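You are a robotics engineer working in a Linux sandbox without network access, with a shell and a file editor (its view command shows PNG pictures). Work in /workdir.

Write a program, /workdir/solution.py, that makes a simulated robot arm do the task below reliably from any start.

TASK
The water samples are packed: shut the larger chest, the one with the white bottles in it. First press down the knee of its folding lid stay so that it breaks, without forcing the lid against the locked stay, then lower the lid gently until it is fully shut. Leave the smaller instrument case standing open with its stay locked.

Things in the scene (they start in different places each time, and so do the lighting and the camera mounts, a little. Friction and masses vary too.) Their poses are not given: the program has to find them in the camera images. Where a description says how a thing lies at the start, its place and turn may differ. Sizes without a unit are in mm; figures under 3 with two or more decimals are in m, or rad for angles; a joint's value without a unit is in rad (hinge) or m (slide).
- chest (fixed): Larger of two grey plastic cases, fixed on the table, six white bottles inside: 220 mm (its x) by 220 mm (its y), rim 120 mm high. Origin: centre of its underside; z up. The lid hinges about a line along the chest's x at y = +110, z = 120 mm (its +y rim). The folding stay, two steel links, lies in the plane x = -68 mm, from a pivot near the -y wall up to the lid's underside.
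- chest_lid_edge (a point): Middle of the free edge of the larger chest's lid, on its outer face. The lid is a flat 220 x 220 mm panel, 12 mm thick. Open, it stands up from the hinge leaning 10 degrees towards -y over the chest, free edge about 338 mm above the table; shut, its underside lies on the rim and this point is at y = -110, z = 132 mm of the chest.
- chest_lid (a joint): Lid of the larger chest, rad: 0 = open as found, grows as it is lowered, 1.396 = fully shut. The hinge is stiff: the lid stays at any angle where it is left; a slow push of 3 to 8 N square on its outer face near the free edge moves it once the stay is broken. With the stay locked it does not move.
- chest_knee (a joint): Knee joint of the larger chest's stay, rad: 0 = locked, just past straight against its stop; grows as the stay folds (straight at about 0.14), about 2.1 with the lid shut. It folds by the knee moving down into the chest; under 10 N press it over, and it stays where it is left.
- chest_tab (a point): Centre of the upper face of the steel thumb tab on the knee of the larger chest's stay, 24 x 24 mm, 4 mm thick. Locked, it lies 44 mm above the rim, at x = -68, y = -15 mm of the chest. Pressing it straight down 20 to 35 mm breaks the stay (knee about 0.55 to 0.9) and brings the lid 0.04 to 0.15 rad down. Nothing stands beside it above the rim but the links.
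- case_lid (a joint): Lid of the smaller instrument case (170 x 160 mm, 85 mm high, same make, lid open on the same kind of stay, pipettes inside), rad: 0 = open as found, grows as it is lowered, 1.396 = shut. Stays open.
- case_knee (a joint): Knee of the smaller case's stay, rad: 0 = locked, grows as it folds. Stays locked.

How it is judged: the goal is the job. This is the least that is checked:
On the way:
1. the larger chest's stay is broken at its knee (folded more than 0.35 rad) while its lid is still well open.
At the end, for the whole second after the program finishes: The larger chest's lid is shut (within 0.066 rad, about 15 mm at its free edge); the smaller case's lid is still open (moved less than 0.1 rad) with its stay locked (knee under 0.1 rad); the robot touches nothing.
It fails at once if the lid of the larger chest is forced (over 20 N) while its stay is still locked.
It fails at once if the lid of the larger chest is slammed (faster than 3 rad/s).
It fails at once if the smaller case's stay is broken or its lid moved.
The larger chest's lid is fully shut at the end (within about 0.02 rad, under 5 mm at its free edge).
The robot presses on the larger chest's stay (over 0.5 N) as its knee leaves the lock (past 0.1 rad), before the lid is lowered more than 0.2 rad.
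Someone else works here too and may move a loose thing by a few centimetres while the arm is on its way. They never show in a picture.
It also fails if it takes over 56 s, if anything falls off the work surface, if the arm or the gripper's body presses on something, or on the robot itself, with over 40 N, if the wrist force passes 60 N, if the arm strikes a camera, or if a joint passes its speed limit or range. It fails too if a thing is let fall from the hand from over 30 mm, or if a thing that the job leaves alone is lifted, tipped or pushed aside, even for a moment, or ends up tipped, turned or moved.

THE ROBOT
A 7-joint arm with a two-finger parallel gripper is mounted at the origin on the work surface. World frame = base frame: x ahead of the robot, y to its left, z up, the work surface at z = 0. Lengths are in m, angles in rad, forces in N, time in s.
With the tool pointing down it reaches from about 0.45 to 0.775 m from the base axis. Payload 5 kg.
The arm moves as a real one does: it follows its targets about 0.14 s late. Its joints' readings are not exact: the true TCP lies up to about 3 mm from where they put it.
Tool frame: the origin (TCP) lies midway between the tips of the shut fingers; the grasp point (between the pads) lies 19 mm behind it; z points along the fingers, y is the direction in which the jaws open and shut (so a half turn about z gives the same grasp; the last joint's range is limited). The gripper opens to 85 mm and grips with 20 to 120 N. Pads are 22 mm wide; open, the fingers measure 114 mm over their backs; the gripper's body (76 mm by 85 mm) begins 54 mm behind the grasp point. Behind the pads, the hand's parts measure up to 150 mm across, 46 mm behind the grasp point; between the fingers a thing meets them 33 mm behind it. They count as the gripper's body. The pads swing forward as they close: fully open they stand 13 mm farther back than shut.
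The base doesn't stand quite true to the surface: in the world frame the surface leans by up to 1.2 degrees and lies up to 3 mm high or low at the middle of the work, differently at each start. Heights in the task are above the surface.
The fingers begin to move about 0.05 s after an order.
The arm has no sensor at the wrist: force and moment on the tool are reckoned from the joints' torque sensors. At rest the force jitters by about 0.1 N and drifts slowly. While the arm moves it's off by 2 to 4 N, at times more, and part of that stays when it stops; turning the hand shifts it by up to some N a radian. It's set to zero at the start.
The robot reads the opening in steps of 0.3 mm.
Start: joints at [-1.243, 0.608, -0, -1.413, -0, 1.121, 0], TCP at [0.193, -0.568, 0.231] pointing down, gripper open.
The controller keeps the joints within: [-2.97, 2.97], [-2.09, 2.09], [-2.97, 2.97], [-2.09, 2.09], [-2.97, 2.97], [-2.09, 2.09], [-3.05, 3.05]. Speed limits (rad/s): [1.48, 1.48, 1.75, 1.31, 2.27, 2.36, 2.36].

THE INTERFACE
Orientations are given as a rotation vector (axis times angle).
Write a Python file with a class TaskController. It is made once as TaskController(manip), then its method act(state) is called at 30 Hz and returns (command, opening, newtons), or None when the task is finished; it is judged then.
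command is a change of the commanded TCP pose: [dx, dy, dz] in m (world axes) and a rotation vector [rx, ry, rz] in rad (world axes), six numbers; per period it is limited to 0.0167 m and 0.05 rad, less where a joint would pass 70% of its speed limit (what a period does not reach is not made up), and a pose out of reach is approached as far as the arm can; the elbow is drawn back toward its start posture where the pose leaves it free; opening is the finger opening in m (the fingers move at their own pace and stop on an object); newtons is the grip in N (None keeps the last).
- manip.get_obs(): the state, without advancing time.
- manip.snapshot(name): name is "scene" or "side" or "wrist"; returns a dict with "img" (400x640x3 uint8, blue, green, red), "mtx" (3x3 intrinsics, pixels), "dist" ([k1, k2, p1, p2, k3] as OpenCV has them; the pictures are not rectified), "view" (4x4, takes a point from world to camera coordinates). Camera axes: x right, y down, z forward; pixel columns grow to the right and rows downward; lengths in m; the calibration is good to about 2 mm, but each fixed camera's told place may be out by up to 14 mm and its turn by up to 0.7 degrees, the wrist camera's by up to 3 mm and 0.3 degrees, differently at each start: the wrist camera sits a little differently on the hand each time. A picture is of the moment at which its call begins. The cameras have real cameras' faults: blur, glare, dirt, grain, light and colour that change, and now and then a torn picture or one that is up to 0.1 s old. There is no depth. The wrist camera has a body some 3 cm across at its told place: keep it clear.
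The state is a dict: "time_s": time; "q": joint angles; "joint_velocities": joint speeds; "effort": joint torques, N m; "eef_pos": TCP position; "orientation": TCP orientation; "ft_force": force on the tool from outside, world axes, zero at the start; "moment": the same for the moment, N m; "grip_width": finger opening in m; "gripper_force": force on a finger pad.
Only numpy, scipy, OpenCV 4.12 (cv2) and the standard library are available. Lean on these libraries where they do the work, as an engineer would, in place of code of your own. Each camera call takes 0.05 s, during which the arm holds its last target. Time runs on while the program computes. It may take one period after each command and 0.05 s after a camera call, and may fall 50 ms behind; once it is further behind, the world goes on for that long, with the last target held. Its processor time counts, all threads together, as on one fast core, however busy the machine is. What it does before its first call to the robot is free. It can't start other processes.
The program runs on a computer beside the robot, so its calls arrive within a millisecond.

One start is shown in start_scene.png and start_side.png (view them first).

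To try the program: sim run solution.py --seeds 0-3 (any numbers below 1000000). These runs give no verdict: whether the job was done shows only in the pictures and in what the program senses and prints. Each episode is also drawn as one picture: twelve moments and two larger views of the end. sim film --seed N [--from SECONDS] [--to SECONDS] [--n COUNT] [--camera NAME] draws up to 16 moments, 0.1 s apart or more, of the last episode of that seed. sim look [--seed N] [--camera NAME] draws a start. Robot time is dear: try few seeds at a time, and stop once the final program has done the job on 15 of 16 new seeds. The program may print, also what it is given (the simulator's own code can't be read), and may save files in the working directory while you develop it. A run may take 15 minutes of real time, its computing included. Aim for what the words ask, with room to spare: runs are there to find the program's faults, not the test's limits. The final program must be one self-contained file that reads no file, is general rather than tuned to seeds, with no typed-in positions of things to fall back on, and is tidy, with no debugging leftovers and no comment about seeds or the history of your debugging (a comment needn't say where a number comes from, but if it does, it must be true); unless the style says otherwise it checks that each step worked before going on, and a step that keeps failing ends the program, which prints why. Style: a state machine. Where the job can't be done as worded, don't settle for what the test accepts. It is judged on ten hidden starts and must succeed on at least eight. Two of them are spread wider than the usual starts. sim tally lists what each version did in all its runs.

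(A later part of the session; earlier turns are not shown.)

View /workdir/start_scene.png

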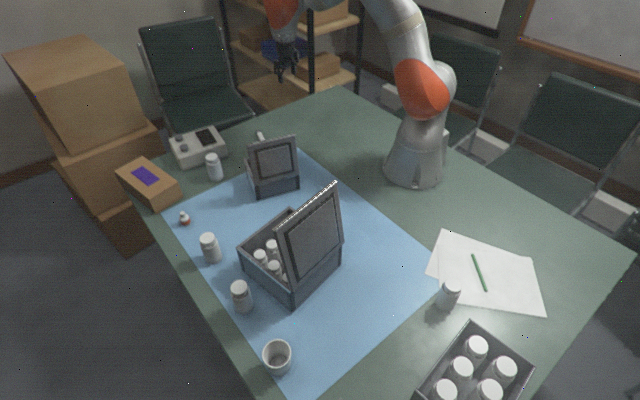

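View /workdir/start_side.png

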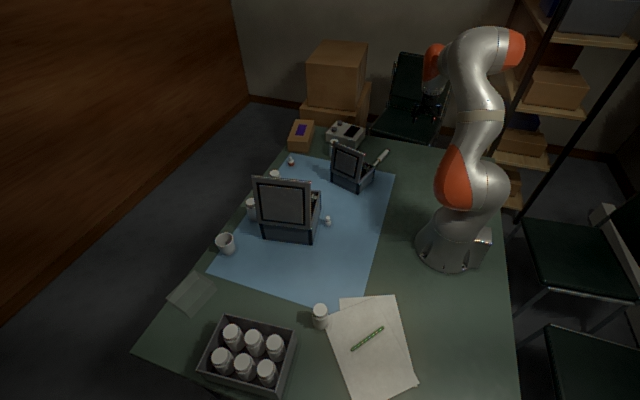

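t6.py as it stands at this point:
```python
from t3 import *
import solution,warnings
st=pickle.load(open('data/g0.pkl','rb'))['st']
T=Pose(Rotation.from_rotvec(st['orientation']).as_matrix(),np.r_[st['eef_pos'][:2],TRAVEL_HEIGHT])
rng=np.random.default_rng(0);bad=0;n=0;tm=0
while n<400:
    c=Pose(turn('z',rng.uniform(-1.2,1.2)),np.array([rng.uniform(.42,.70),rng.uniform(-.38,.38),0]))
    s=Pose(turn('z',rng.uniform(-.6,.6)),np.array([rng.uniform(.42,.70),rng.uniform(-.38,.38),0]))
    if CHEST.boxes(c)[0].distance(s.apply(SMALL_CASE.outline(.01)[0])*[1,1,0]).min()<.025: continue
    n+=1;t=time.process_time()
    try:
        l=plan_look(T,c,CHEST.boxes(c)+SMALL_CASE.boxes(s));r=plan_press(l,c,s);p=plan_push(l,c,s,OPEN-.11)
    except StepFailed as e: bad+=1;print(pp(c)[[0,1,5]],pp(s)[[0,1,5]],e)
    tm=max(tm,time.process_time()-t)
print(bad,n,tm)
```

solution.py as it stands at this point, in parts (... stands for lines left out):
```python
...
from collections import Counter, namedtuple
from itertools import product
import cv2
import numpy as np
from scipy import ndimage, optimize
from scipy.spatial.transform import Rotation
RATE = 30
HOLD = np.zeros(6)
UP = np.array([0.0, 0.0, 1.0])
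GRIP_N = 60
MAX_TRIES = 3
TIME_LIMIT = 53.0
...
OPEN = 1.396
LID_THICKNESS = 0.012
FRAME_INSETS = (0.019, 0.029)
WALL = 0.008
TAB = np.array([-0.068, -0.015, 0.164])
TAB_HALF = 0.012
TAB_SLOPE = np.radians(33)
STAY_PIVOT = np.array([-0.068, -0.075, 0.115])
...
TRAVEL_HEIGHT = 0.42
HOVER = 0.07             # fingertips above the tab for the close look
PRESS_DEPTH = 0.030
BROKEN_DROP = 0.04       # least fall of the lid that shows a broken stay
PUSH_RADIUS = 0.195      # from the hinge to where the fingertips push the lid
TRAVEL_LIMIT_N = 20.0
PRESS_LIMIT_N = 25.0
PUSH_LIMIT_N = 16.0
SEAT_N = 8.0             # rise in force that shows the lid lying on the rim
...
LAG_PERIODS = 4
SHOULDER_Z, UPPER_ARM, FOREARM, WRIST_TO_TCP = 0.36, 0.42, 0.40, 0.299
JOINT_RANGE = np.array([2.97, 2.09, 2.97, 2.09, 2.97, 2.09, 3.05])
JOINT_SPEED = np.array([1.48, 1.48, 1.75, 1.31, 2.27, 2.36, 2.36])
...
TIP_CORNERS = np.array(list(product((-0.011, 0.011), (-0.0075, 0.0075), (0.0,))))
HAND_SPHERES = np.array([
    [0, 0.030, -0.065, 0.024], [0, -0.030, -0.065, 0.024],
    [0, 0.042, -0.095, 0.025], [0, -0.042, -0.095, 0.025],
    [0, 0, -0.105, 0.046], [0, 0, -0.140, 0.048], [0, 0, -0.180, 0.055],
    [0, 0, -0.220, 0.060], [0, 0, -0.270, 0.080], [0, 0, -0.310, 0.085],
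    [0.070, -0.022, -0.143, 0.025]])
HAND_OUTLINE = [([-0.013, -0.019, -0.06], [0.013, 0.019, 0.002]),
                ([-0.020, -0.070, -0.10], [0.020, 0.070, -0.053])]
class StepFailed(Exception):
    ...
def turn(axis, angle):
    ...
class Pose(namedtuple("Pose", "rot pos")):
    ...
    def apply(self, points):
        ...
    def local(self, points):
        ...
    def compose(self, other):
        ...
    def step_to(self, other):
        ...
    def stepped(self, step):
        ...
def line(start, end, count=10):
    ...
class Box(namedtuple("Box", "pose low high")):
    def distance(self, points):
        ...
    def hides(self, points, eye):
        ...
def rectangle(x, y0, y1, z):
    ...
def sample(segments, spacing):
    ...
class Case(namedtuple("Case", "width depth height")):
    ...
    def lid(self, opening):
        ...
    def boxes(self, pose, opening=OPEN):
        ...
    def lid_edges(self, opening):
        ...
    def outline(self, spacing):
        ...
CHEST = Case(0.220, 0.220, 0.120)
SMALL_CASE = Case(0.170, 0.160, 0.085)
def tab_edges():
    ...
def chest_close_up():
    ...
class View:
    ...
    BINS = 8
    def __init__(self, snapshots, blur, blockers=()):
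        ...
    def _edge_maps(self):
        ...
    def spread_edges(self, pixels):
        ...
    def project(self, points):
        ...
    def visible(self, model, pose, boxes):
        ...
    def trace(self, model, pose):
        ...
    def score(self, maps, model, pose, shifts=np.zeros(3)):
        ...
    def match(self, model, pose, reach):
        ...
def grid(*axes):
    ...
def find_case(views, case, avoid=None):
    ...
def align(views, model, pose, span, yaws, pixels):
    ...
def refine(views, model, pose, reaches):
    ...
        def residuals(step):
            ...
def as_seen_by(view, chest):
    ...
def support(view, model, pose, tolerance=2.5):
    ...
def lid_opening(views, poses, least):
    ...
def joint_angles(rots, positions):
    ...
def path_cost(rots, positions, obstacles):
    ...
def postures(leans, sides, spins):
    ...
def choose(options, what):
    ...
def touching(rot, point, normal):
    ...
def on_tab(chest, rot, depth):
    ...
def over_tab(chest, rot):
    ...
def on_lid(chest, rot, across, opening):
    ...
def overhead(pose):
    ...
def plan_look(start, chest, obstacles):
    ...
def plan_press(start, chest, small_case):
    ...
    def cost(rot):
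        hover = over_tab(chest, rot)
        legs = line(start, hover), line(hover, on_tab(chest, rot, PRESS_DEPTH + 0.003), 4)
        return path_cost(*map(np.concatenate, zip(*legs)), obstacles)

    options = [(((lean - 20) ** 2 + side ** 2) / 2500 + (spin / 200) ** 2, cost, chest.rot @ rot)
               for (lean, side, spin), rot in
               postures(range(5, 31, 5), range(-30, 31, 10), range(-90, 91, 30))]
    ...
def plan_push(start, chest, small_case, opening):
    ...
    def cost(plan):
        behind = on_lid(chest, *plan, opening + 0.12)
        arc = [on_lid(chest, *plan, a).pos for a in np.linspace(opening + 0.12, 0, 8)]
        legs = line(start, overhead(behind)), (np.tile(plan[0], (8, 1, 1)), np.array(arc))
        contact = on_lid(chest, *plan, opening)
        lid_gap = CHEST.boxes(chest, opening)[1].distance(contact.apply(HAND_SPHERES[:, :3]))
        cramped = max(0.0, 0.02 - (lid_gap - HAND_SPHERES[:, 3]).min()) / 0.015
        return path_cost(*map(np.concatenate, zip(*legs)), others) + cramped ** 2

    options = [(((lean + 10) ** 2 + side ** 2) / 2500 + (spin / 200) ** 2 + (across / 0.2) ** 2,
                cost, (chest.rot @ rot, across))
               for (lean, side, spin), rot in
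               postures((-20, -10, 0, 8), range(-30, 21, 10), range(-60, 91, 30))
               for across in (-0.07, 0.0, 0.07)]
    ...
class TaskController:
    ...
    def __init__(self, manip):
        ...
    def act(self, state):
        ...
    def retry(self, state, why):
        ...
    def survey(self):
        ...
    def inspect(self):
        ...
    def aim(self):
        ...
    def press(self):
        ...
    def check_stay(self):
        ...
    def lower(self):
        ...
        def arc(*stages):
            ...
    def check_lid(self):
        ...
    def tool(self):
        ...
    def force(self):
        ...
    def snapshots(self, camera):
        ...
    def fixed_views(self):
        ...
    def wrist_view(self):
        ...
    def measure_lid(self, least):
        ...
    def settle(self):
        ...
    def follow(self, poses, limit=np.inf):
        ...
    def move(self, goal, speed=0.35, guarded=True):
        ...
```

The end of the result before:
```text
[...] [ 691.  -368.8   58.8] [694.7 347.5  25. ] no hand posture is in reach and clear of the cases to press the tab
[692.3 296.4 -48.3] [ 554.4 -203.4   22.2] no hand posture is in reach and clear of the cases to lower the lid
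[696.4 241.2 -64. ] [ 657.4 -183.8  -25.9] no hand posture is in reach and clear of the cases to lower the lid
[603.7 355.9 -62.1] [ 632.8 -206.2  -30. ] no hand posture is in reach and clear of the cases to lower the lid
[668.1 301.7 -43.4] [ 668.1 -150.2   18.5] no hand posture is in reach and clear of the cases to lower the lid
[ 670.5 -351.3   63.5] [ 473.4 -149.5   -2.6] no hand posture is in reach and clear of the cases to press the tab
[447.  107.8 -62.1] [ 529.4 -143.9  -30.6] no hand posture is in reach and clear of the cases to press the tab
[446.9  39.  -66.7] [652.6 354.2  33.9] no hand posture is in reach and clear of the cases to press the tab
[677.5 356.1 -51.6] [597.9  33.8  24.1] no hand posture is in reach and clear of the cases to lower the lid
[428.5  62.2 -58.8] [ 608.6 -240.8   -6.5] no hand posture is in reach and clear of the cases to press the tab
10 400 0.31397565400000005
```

```bash
cd /workdir; python3 - <<'E'
s=open('solution.py').read()
s=s.replace("postures(range(5, 31, 5), range(-30, 31, 10), range(-90, 91, 30))","postures(range(5, 31, 5), range(-40, 41, 10), range(-120, 121, 30))")
s=s.replace("postures((-20, -10, 0, 8), range(-30, 21, 10), range(-60, 91, 30))","postures((-20, -10, 0, 8, 14), range(-40, 21, 10), range(-60, 91, 30))")
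s=s.replace("(-0.07, 0.0, 0.07)","(-0.08, 0.0, 0.08)")
open('solution.py','w').write(s)
E
python3 t6.py; sed -n '/state machine$/,$p' solution.py; sim run solution.py --seeds 100-107
```

```text
[ 691.  -368.8   58.8] [694.7 347.5  25. ] no hand posture is in reach and clear of the cases to press the tab
[692.3 296.4 -48.3] [ 554.4 -203.4   22.2] no hand posture is in reach and clear of the cases to lower the lid
[696.4 241.2 -64. ] [ 657.4 -183.8  -25.9] no hand posture is in reach and clear of the cases to lower the lid
[ 670.5 -351.3   63.5] [ 473.4 -149.5   -2.6] no hand posture is in reach and clear of the cases to press the tab
[447.  107.8 -62.1] [ 529.4 -143.9  -30.6] no hand posture is in reach and clear of the cases to press the tab
[446.9  39.  -66.7] [652.6 354.2  33.9] no hand posture is in reach and clear of the cases to press the tab
[677.5 356.1 -51.6] [597.9  33.8  24.1] no hand posture is in reach and clear of the cases to lower the lid
[428.5  62.2 -58.8] [ 608.6 -240.8   -6.5] no hand posture is in reach and clear of the cases to press the tab
8 400 0.38153777099999964
# ------------------------------------------------------------ state machine

class TaskController:
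    """Each state is a generator that yields arm commands and returns the next state's name."""

    def __init__(self, manip):
        self.manip = manip
        self.obs = None
        self.tries = Counter()
        self.chest = self.small_case = None
        self.first_views = []
        self.chest_in_fixed = []     # the chest's pose as each fixed camera has it
        self.look_pose = self.look_view = self.press_rot = None
        self.press_depth = PRESS_DEPTH
        self.opening = OPEN
        self.seated = False
        self.states = {"SURVEY": self.survey, "INSPECT": self.inspect, "AIM": self.aim,
                       "PRESS": self.press, "CHECK_STAY": self.check_stay,
                       "LOWER": self.lower, "CHECK_LID": self.check_lid}
        self.state = "SURVEY"
        self.running = self.survey()

    def act(self, state):
        self.obs = state
        while self.state in self.states:
            try:
                if state["time_s"] > TIME_LIMIT:
                    raise StepFailed("out of time")
                return next(self.running), 0.0, GRIP_N
            except StopIteration as finished:
                self.state = finished.value
                if self.state in self.states:
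                    self.running = self.states[self.state]()
            except StepFailed as failure:
                print(f"FAILED in {self.state}: {failure}")
                self.state = "FAILED"
        return None

    def retry(self, state, why):
        self.tries[self.state] += 1
        if self.tries[self.state] >= MAX_TRIES:
            raise StepFailed(f"{why} ({MAX_TRIES} tries)")
        print(f"{self.state}: {why}; trying {state} again")
        return state

    # States

    def survey(self):
        """Find both cases with the fixed cameras."""
        yield HOLD
        views = self.fixed_views()
        chest, chest_score = find_case(views, CHEST)
        self.small_case, small_score = find_case(views, SMALL_CASE, avoid=chest)
        if chest_score < 0.45 or small_score < 0.35:
            return self.retry("SURVEY", "the cases were not found in the pictures")
        self.chest, self.first_views = chest, views
        yield HOLD
        here = self.tool()
        yield from self.move(Pose(here.rot, np.r_[here.pos[:2], TRAVEL_HEIGHT]))
        return "INSPECT"

    def inspect(self):
        """Refine the chest's pose from above with the wrist camera."""
        obstacles = CHEST.boxes(self.chest) + SMALL_CASE.boxes(self.small_case)
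        self.look_pose = plan_look(self.tool(), self.chest, obstacles)
        yield from self.move(self.look_pose)
        view = yield from self.wrist_view()
        model = chest_close_up()
        chest = align([view], model, self.chest, 0.032, range(-10, 11, 2), 2)
        chest = refine([view], model, chest, (3, 2, 1.5))
        if support(view, model, chest) < 0.45:
            return self.retry("INSPECT", "the wrist camera does not confirm the chest")
        self.chest, self.look_view = chest, view
        return "AIM"

    def aim(self):
        """Hover over the tab and fit the chest's pose to both wrist views."""
        self.press_rot = plan_press(self.look_pose, self.chest, self.small_case)
        yield from self.move(over_tab(self.chest, self.press_rot), speed=0.22)
        view = yield from self.wrist_view()
        views, model = [self.look_view, view], chest_close_up()
        chest = align(views, model, self.chest, 0.008, (-1, 0, 1), 1)
        chest = refine(views, model, chest, (4, 3, 2))
        if support(view, tab_edges(), chest, 5) < 0.4:
            yield from self.move(self.look_pose, speed=0.22)
            return self.retry("INSPECT", "the tab is not where the chest's pose puts it")
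        self.chest = chest
        self.chest_in_fixed = [as_seen_by(fixed, chest) for fixed in self.first_views]
        yield HOLD
        return "PRESS"

    def press(self):
        """Swing the tab down about the stay's pivot, then withdraw the way the hand came."""
        hover = over_tab(self.chest, self.press_rot)
        ready = on_tab(self.chest, self.press_rot, -0.008)
        yield from self.move(ready, speed=0.10)
        depths = np.arange(-0.008, self.press_depth, 0.015 / RATE)
        yield from self.follow([on_tab(self.chest, self.press_rot, d) for d in depths], PRESS_LIMIT_N)
        yield from self.settle()
        yield from self.move(hover, speed=0.12, guarded=False)
        yield from self.move(self.look_pose, speed=0.22)
        return "CHECK_STAY"

    def check_stay(self):
        """The lid comes down a little only if the stay has broken."""
        yield from self.measure_lid(least=OPEN - 0.3)
        if OPEN - self.opening >= BROKEN_DROP:
            return "LOWER"
        state = self.retry("PRESS", "the lid has not come down as it does when the stay breaks")
        self.press_depth += 0.004
        yield from self.move(over_tab(self.chest, self.press_rot), speed=0.22)
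        return state

    def lower(self):
        """Push the lid round its hinge, and slowly at the end until it seats on the rim."""
        plan = plan_push(self.tool(), self.chest, self.small_case, self.opening)
        start = max(self.opening, 0) + 0.12
        behind = on_lid(self.chest, *plan, start)
        yield from self.move(overhead(behind))
        yield from self.move(behind, speed=0.15)

        def arc(*stages):
            return [on_lid(self.chest, *plan, opening) for first, last, speed in stages
                    for opening in np.arange(first, last, -speed / RATE)]

        moving = max(self.opening - 0.08, 0.11)
        swing = arc((start, moving, 0.10), (moving, 0.11, 0.28), (0.11, 0.05, 0.10))
        self.seated = False
        if (yield from self.follow(swing, PUSH_LIMIT_N)):
            self.seated = not (yield from self.follow(arc((0.05, -0.06, 0.025)), SEAT_N))
        yield from self.settle()
        here = self.tool()
        hinge = self.chest.local(here.pos) - CHEST.lid(0).pos
        outward = self.chest.rot @ [0, hinge[2], -hinge[1]] / np.hypot(*hinge[1:])
        clear = Pose(here.rot, here.pos + 0.03 * outward)
        yield from self.move(clear, speed=0.10, guarded=False)
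        yield from self.move(overhead(clear), speed=0.25)
        return "CHECK_LID"

    def check_lid(self):
        """The lid must have been felt to seat and be seen to lie flat."""
        yield from self.measure_lid(least=-0.06)
        if self.seated and self.opening < 0.025:
            print("DONE: the chest is shut")
            return "DONE"
        felt = "felt" if self.seated else "not felt"
        return self.retry("LOWER", f"the lid looks {self.opening:.2f} rad open and was {felt} to seat")

    # Sensing

    def tool(self):
        return Pose(Rotation.from_rotvec(self.obs["orientation"]).as_matrix(),
                    np.array(self.obs["eef_pos"]))

    def force(self):
        return np.array(self.obs["ft_force"])

    def snapshots(self, camera):
        """Three pictures, so that their median drops a torn one."""
        return [self.manip.snapshot(camera) for _ in range(3)]

    def fixed_views(self):
        return [View(self.snapshots(camera), blur=0.8) for camera in ("scene", "side")]

    def wrist_view(self):
        for _ in range(3):           # a picture may be 0.1 s old
            yield HOLD
        hand = [Box(self.tool(), low, high) for low, high in HAND_OUTLINE]
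        return View(self.snapshots("wrist"), blur=1.3, blockers=hand)

    def measure_lid(self, least):
        wrist = yield from self.wrist_view()
        self.opening = lid_opening(self.fixed_views() + [wrist],
                                   self.chest_in_fixed + [self.chest], least)

    # Motion

    def settle(self):
        """Hold until the arm has caught up with its target."""
        for tick in range(RATE):
            yield HOLD
            if tick >= 6 and np.abs(self.obs["joint_velocities"]).max() < 0.01:
                return

    def follow(self, poses, limit=np.inf):
        """Send one pose a period; give up, returning False, if the force changes by `limit`."""
        rest = self.force()
        for k in range(1, len(poses)):
            yield poses[k - 1].step_to(poses[k])
            if np.linalg.norm(self.force() - rest) > limit:
                # Take back the motion that the lagging arm has not made yet.
                yield poses[k].step_to(poses[max(k - LAG_PERIODS, 0)])
                return False
        return True

    def move(self, goal, speed=0.35, guarded=True):
        """Move in a straight line with smooth ends, making up what the arm falls short."""
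        for _ in range(MAX_TRIES):
            start = self.tool()
            step = start.step_to(goal)
            joints = np.unwrap(joint_angles(*line(start, goal, 11))[0], axis=0)
            joint_time = (10 * np.abs(np.diff(joints, axis=0)) / (0.65 * JOINT_SPEED)).max()
            seconds = np.pi / 2 * max(np.linalg.norm(step[:3]) / speed, np.linalg.norm(step[3:]),
                                      min(joint_time, 2.5), 0.25)
            shares = (1 - np.cos(np.linspace(0, np.pi, int(seconds * RATE) + 2))) / 2
            poses = [start.stepped(share * step) for share in shares]
            if not (yield from self.follow(poses, TRAVEL_LIMIT_N if guarded else np.inf)):
                raise StepFailed("the hand met something on its way")
            yield from self.settle()
            miss = self.tool().step_to(goal)
            if np.linalg.norm(miss[:3]) < 0.0015 and np.linalg.norm(miss[3:]) < 0.02:
                return
        raise StepFailed("the arm cannot reach its goal")
seed 100: ran (37.18 s, 1.71 s of it while the program computed)
  peaks (forces smoothed over 0.04 s; joint_speed as a share of its limit): {'wrist_N': 14.95, 'joint_speed': 0.48}
  printed:
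    DONE: the chest is shut
seed 101: ran (34.7 s, 2.0 s of it while the program computed)
  peaks (forces smoothed over 0.04 s; joint_speed as a share of its limit): {'wrist_N': 15.68, 'joint_speed': 0.52}
  printed:
    DONE: the chest is shut
seed 102: ran (36.02 s, 1.65 s of it while the program computed)
  peaks (forces smoothed over 0.04 s; joint_speed as a share of its limit): {'wrist_N': 11.52, 'joint_speed': 0.47}
  printed:
    DONE: the chest is shut
seed 103: ran (33.67 s, 1.77 s of it while the program computed)
  peaks (forces smoothed over 0.04 s; joint_speed as a share of its limit): {'wrist_N': 12.35, 'joint_speed': 0.49}
  printed:
    DONE: the chest is shut
seed 104: ran (37.11 s, 1.51 s of it while the program computed)
  peaks (forces smoothed over 0.04 s; joint_speed as a share of its limit): {'wrist_N': 13.33, 'joint_speed': 0.5}
  printed:
    DONE: the chest is shut
seed 105: ran (36.83 s, 1.73 s of it while the program computed)
  peaks (forces smoothed over 0.04 s; joint_speed as a share of its limit): {'wrist_N': 13.37, 'joint_speed': 0.44}
  printed:
    DONE: the chest is shut
seed 106: ran (34.16 s, 1.62 s of it while the program computed)
  peaks (forces smoothed over 0.04 s; joint_speed as a share of its limit): {'wrist_N': 13.59, 'joint_speed': 0.49}
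  printed:
    DONE: the chest is shut
seed 107: ran (36.54 s, 1.68 s of it while the program computed)
  peaks (forces smoothed over 0.04 s; joint_speed as a share of its limit): {'wrist_N': 15.7, 'joint_speed': 0.47}
  printed:
    DONE: the chest is shut
seed 100 drawn, picture: /workdir/pics/film_30_100.png
seed 101 drawn, picture: /workdir/pics/film_30_101.png
seed 102 drawn, picture: /workdir/pics/film_30_102.png
seed 103 drawn, picture: /workdir/pics/film_30_103.png
seed 104 drawn, picture: /workdir/pics/film_30_104.png
seed 105 drawn, picture: /workdir/pics/film_30_105.png
seed 106 drawn, picture: /workdir/pics/film_30_106.png
seed 107 drawn, picture: /workdir/pics/film_30_107.png
8 run
```

```bash
cd /workdir; sim run solution.py --seeds 108-115 | grep -v drawn; python3 - <<'E'
import cv2,glob,numpy as np
for n,r in (('t.png',range(100,108)),('t2.png',range(108,116))):
    ims=[cv2.resize(cv2.imread(glob.glob(f'pics/film_*_{s}.png')[0])[675:],None,fx=.8,fy=.8,interpolation=cv2.INTER_AREA) for s in r]
    cv2.imwrite(n,np.vstack([np.hstack(ims[i:i+2]) for i in range(0,8,2)]))
E
sim tally
```

View /workdir/t.png

View /workdir/t2.png

```text
seed 108: ran (46.64 s, 1.96 s of it while the program computed)
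  peaks (forces smoothed over 0.04 s; joint_speed as a share of its limit): {'wrist_N': 13.08, 'joint_speed': 0.45}
  printed:
    CHECK_STAY: the lid has not come down as it does when the stay breaks; trying PRESS again
    DONE: the chest is shut
seed 109: ran (34.04 s, 1.71 s of it while the program computed)
  peaks (forces smoothed over 0.04 s; joint_speed as a share of its limit): {'wrist_N': 12.07, 'joint_speed': 0.47}
  printed:
    DONE: the chest is shut
seed 110: ran (34.58 s, 1.98 s of it while the program computed)
  peaks (forces smoothed over 0.04 s; joint_speed as a share of its limit): {'wrist_N': 14.12, 'joint_speed': 0.49}
  printed:
    DONE: the chest is shut
seed 111: ran (36.06 s, 1.49 s of it while the program computed)
  peaks (forces smoothed over 0.04 s; joint_speed as a share of its limit): {'wrist_N': 14.01, 'joint_speed': 0.5}
  printed:
    DONE: the chest is shut
seed 112: ran (37.44 s, 1.48 s of it while the program computed)
  peaks (forces smoothed over 0.04 s; joint_speed as a share of its limit): {'wrist_N': 13.57, 'joint_speed': 0.53}
  printed:
    DONE: the chest is shut
seed 113: ran (35.38 s, 1.48 s of it while the program computed)
  peaks (forces smoothed over 0.04 s; joint_speed as a share of its limit): {'wrist_N': 13.21, 'joint_speed': 0.45}
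  printed:
    DONE: the chest is shut
seed 114: ran (34.19 s, 1.56 s of it while the program computed)
  peaks (forces smoothed over 0.04 s; joint_speed as a share of its limit): {'wrist_N': 13.84, 'joint_speed': 0.55}
  printed:
    DONE: the chest is shut
seed 115: ran (34.28 s, 1.58 s of it while the program computed)
  peaks (forces smoothed over 0.04 s; joint_speed as a share of its limit): {'wrist_N': 15.35, 'joint_speed': 0.47}
  printed:
    DONE: the chest is shut
8 run
version 1, grab.py: 2 runs, on seeds 0-1; peak wrist force 0 N, highest fall 0 mm, largest shift of a thing to be left alone 0 mm
version 2, grab.py: 12 runs, on seeds 2-13; peak wrist force 0 N, highest fall 0 mm, largest shift of a thing to be left alone 0 mm
version 3, ex.py: 2 runs, on seeds 0-1; peak wrist force 2 N, highest fall 0 mm, largest shift of a thing to be left alone 0 mm
version 4, dev.py: 2 runs, on seeds 0-1; peak wrist force 29 N, highest fall 0 mm, largest shift of a thing to be left alone 0 mm
version 5, dev.py: 4 runs, on seeds 2,5-6,8; peak wrist force 16 N, highest fall 0 mm, largest shift of a thing to be left alone 0 mm
version 6, solution.py as it stands: 16 runs, on seeds 100-115; peak wrist force 16 N, highest fall 0 mm, largest shift of a thing to be left alone 0 mm
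```

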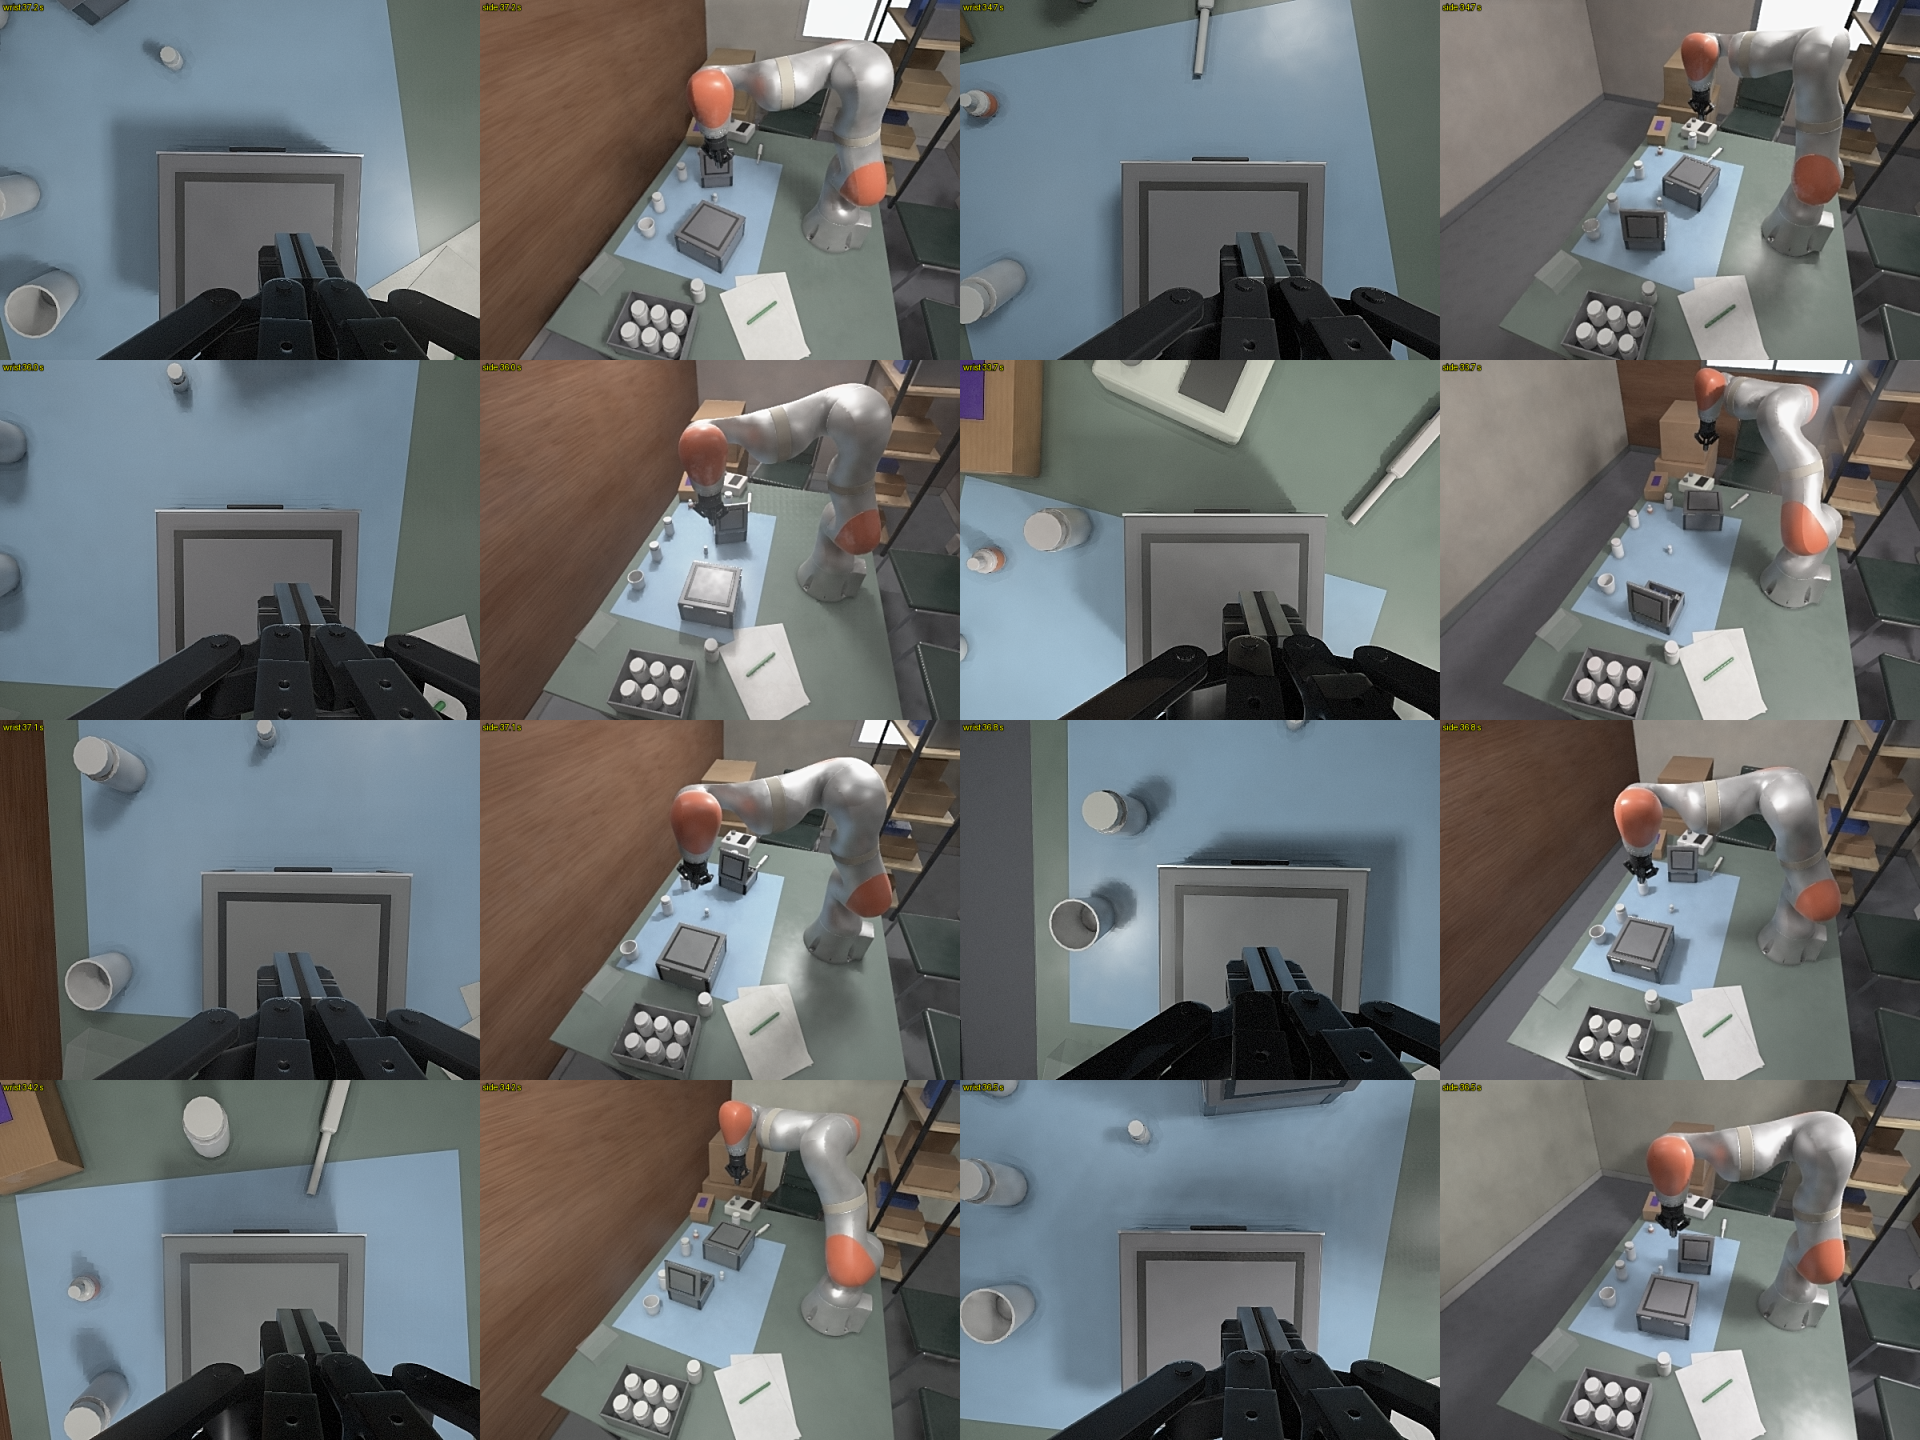

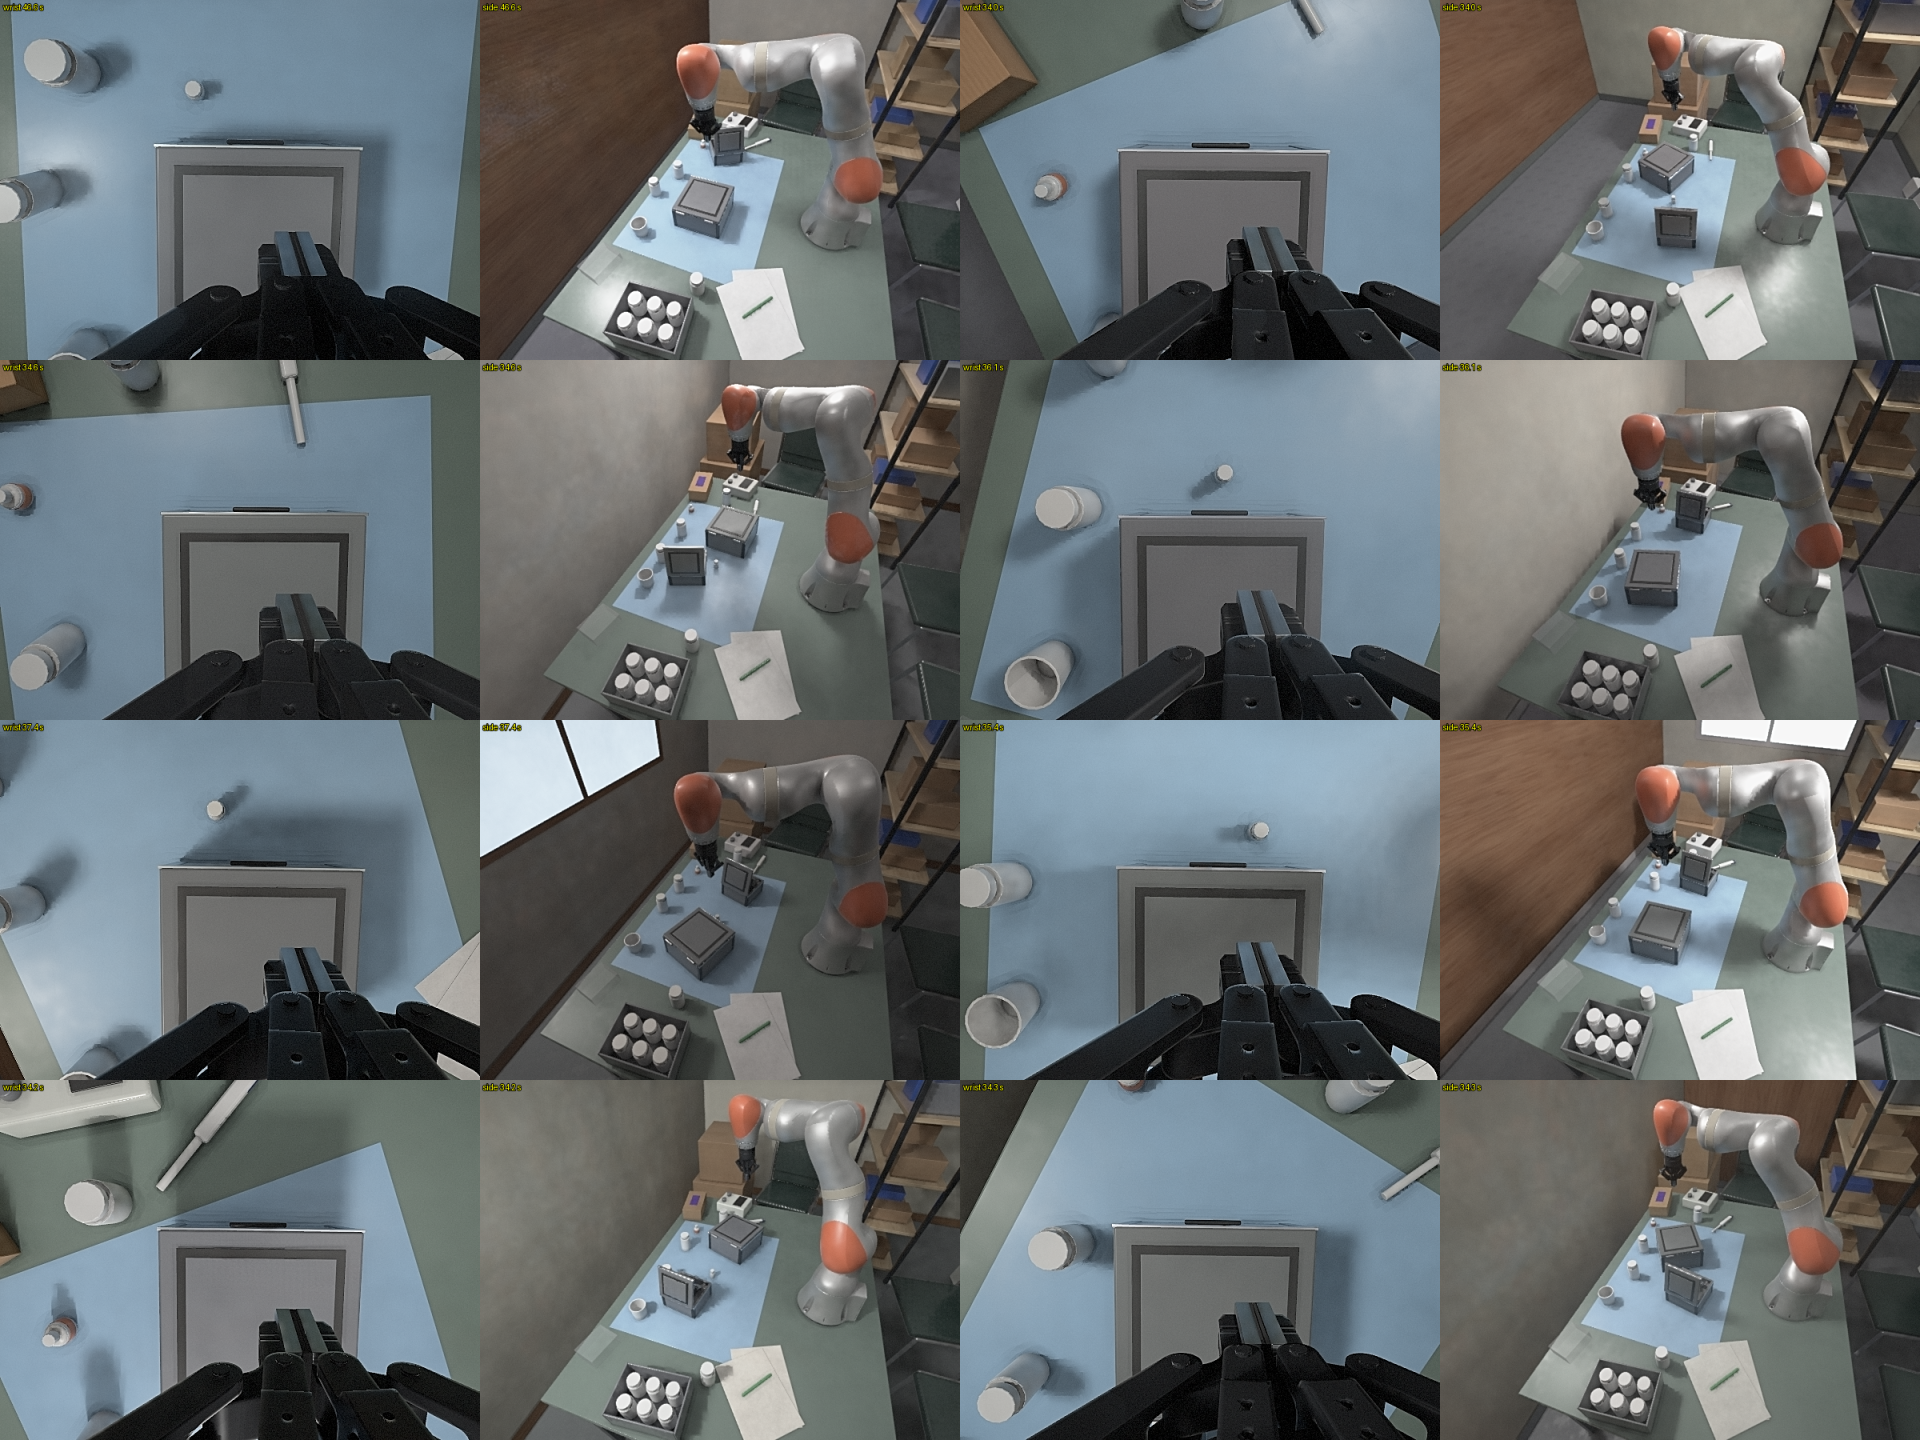

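```bash
cd /workdir; sim film --seed 108 --from 7 --to 29.5 --n 16 --camera wrist
```

View /workdir/pics/part_108_0.png

```text
picture: /workdir/pics/part_1_108.png
```

```text
The path /workdir/pics/part_108_0.png does not exist. Please provide a valid path.
```

View /workdir/pics/part_1_108.png

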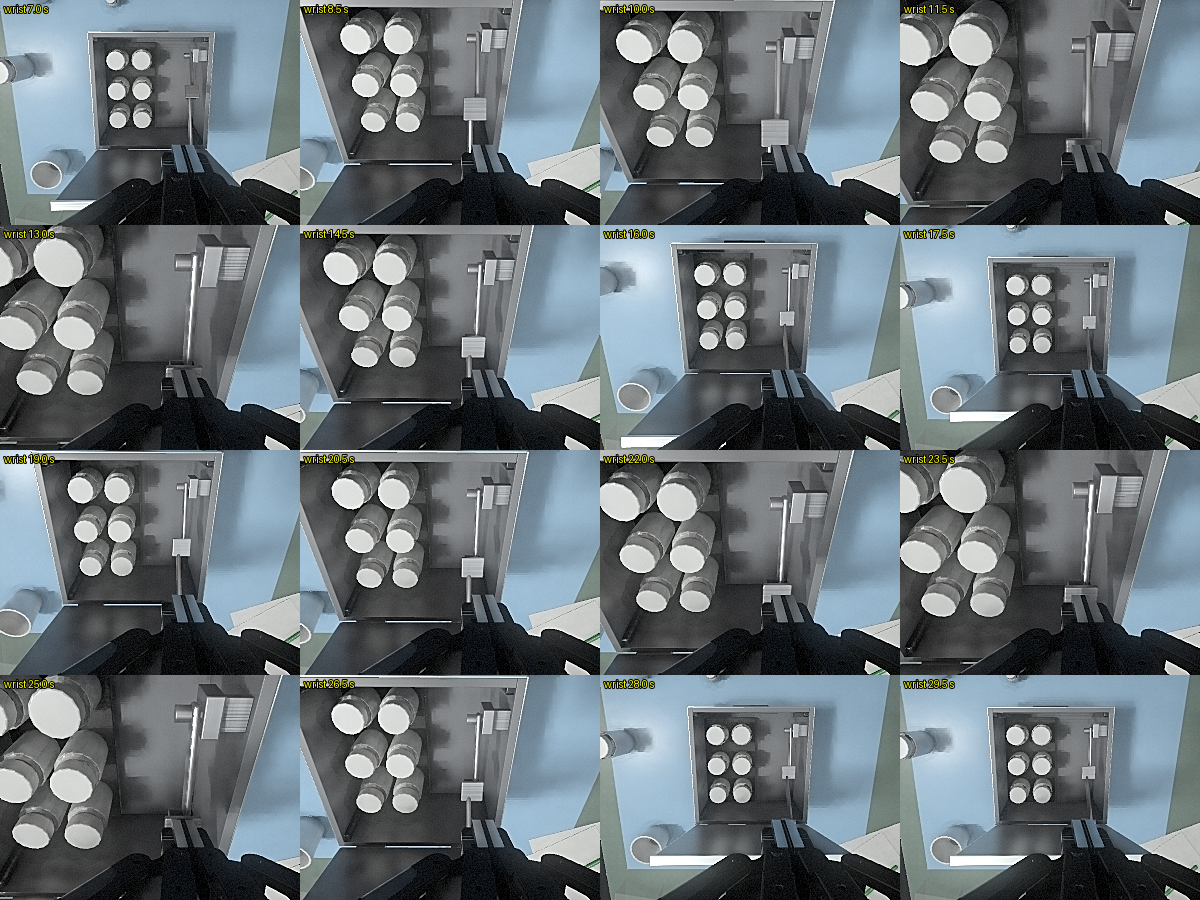

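```bash
cd /workdir; rm -rf data __pycache__ t*.py t*.png v.py vis.py ex.py grab.py dev.py devtail.py ov.py plot.py; ls; sim tally | tail -1
```

```text
pics
solution.py
start_scene.png
start_side.png
version 6, solution.py as it stands: 16 runs, on seeds 100-115; peak wrist force 16 N, highest fall 0 mm, largest shift of a thing to be left alone 0 mm
```

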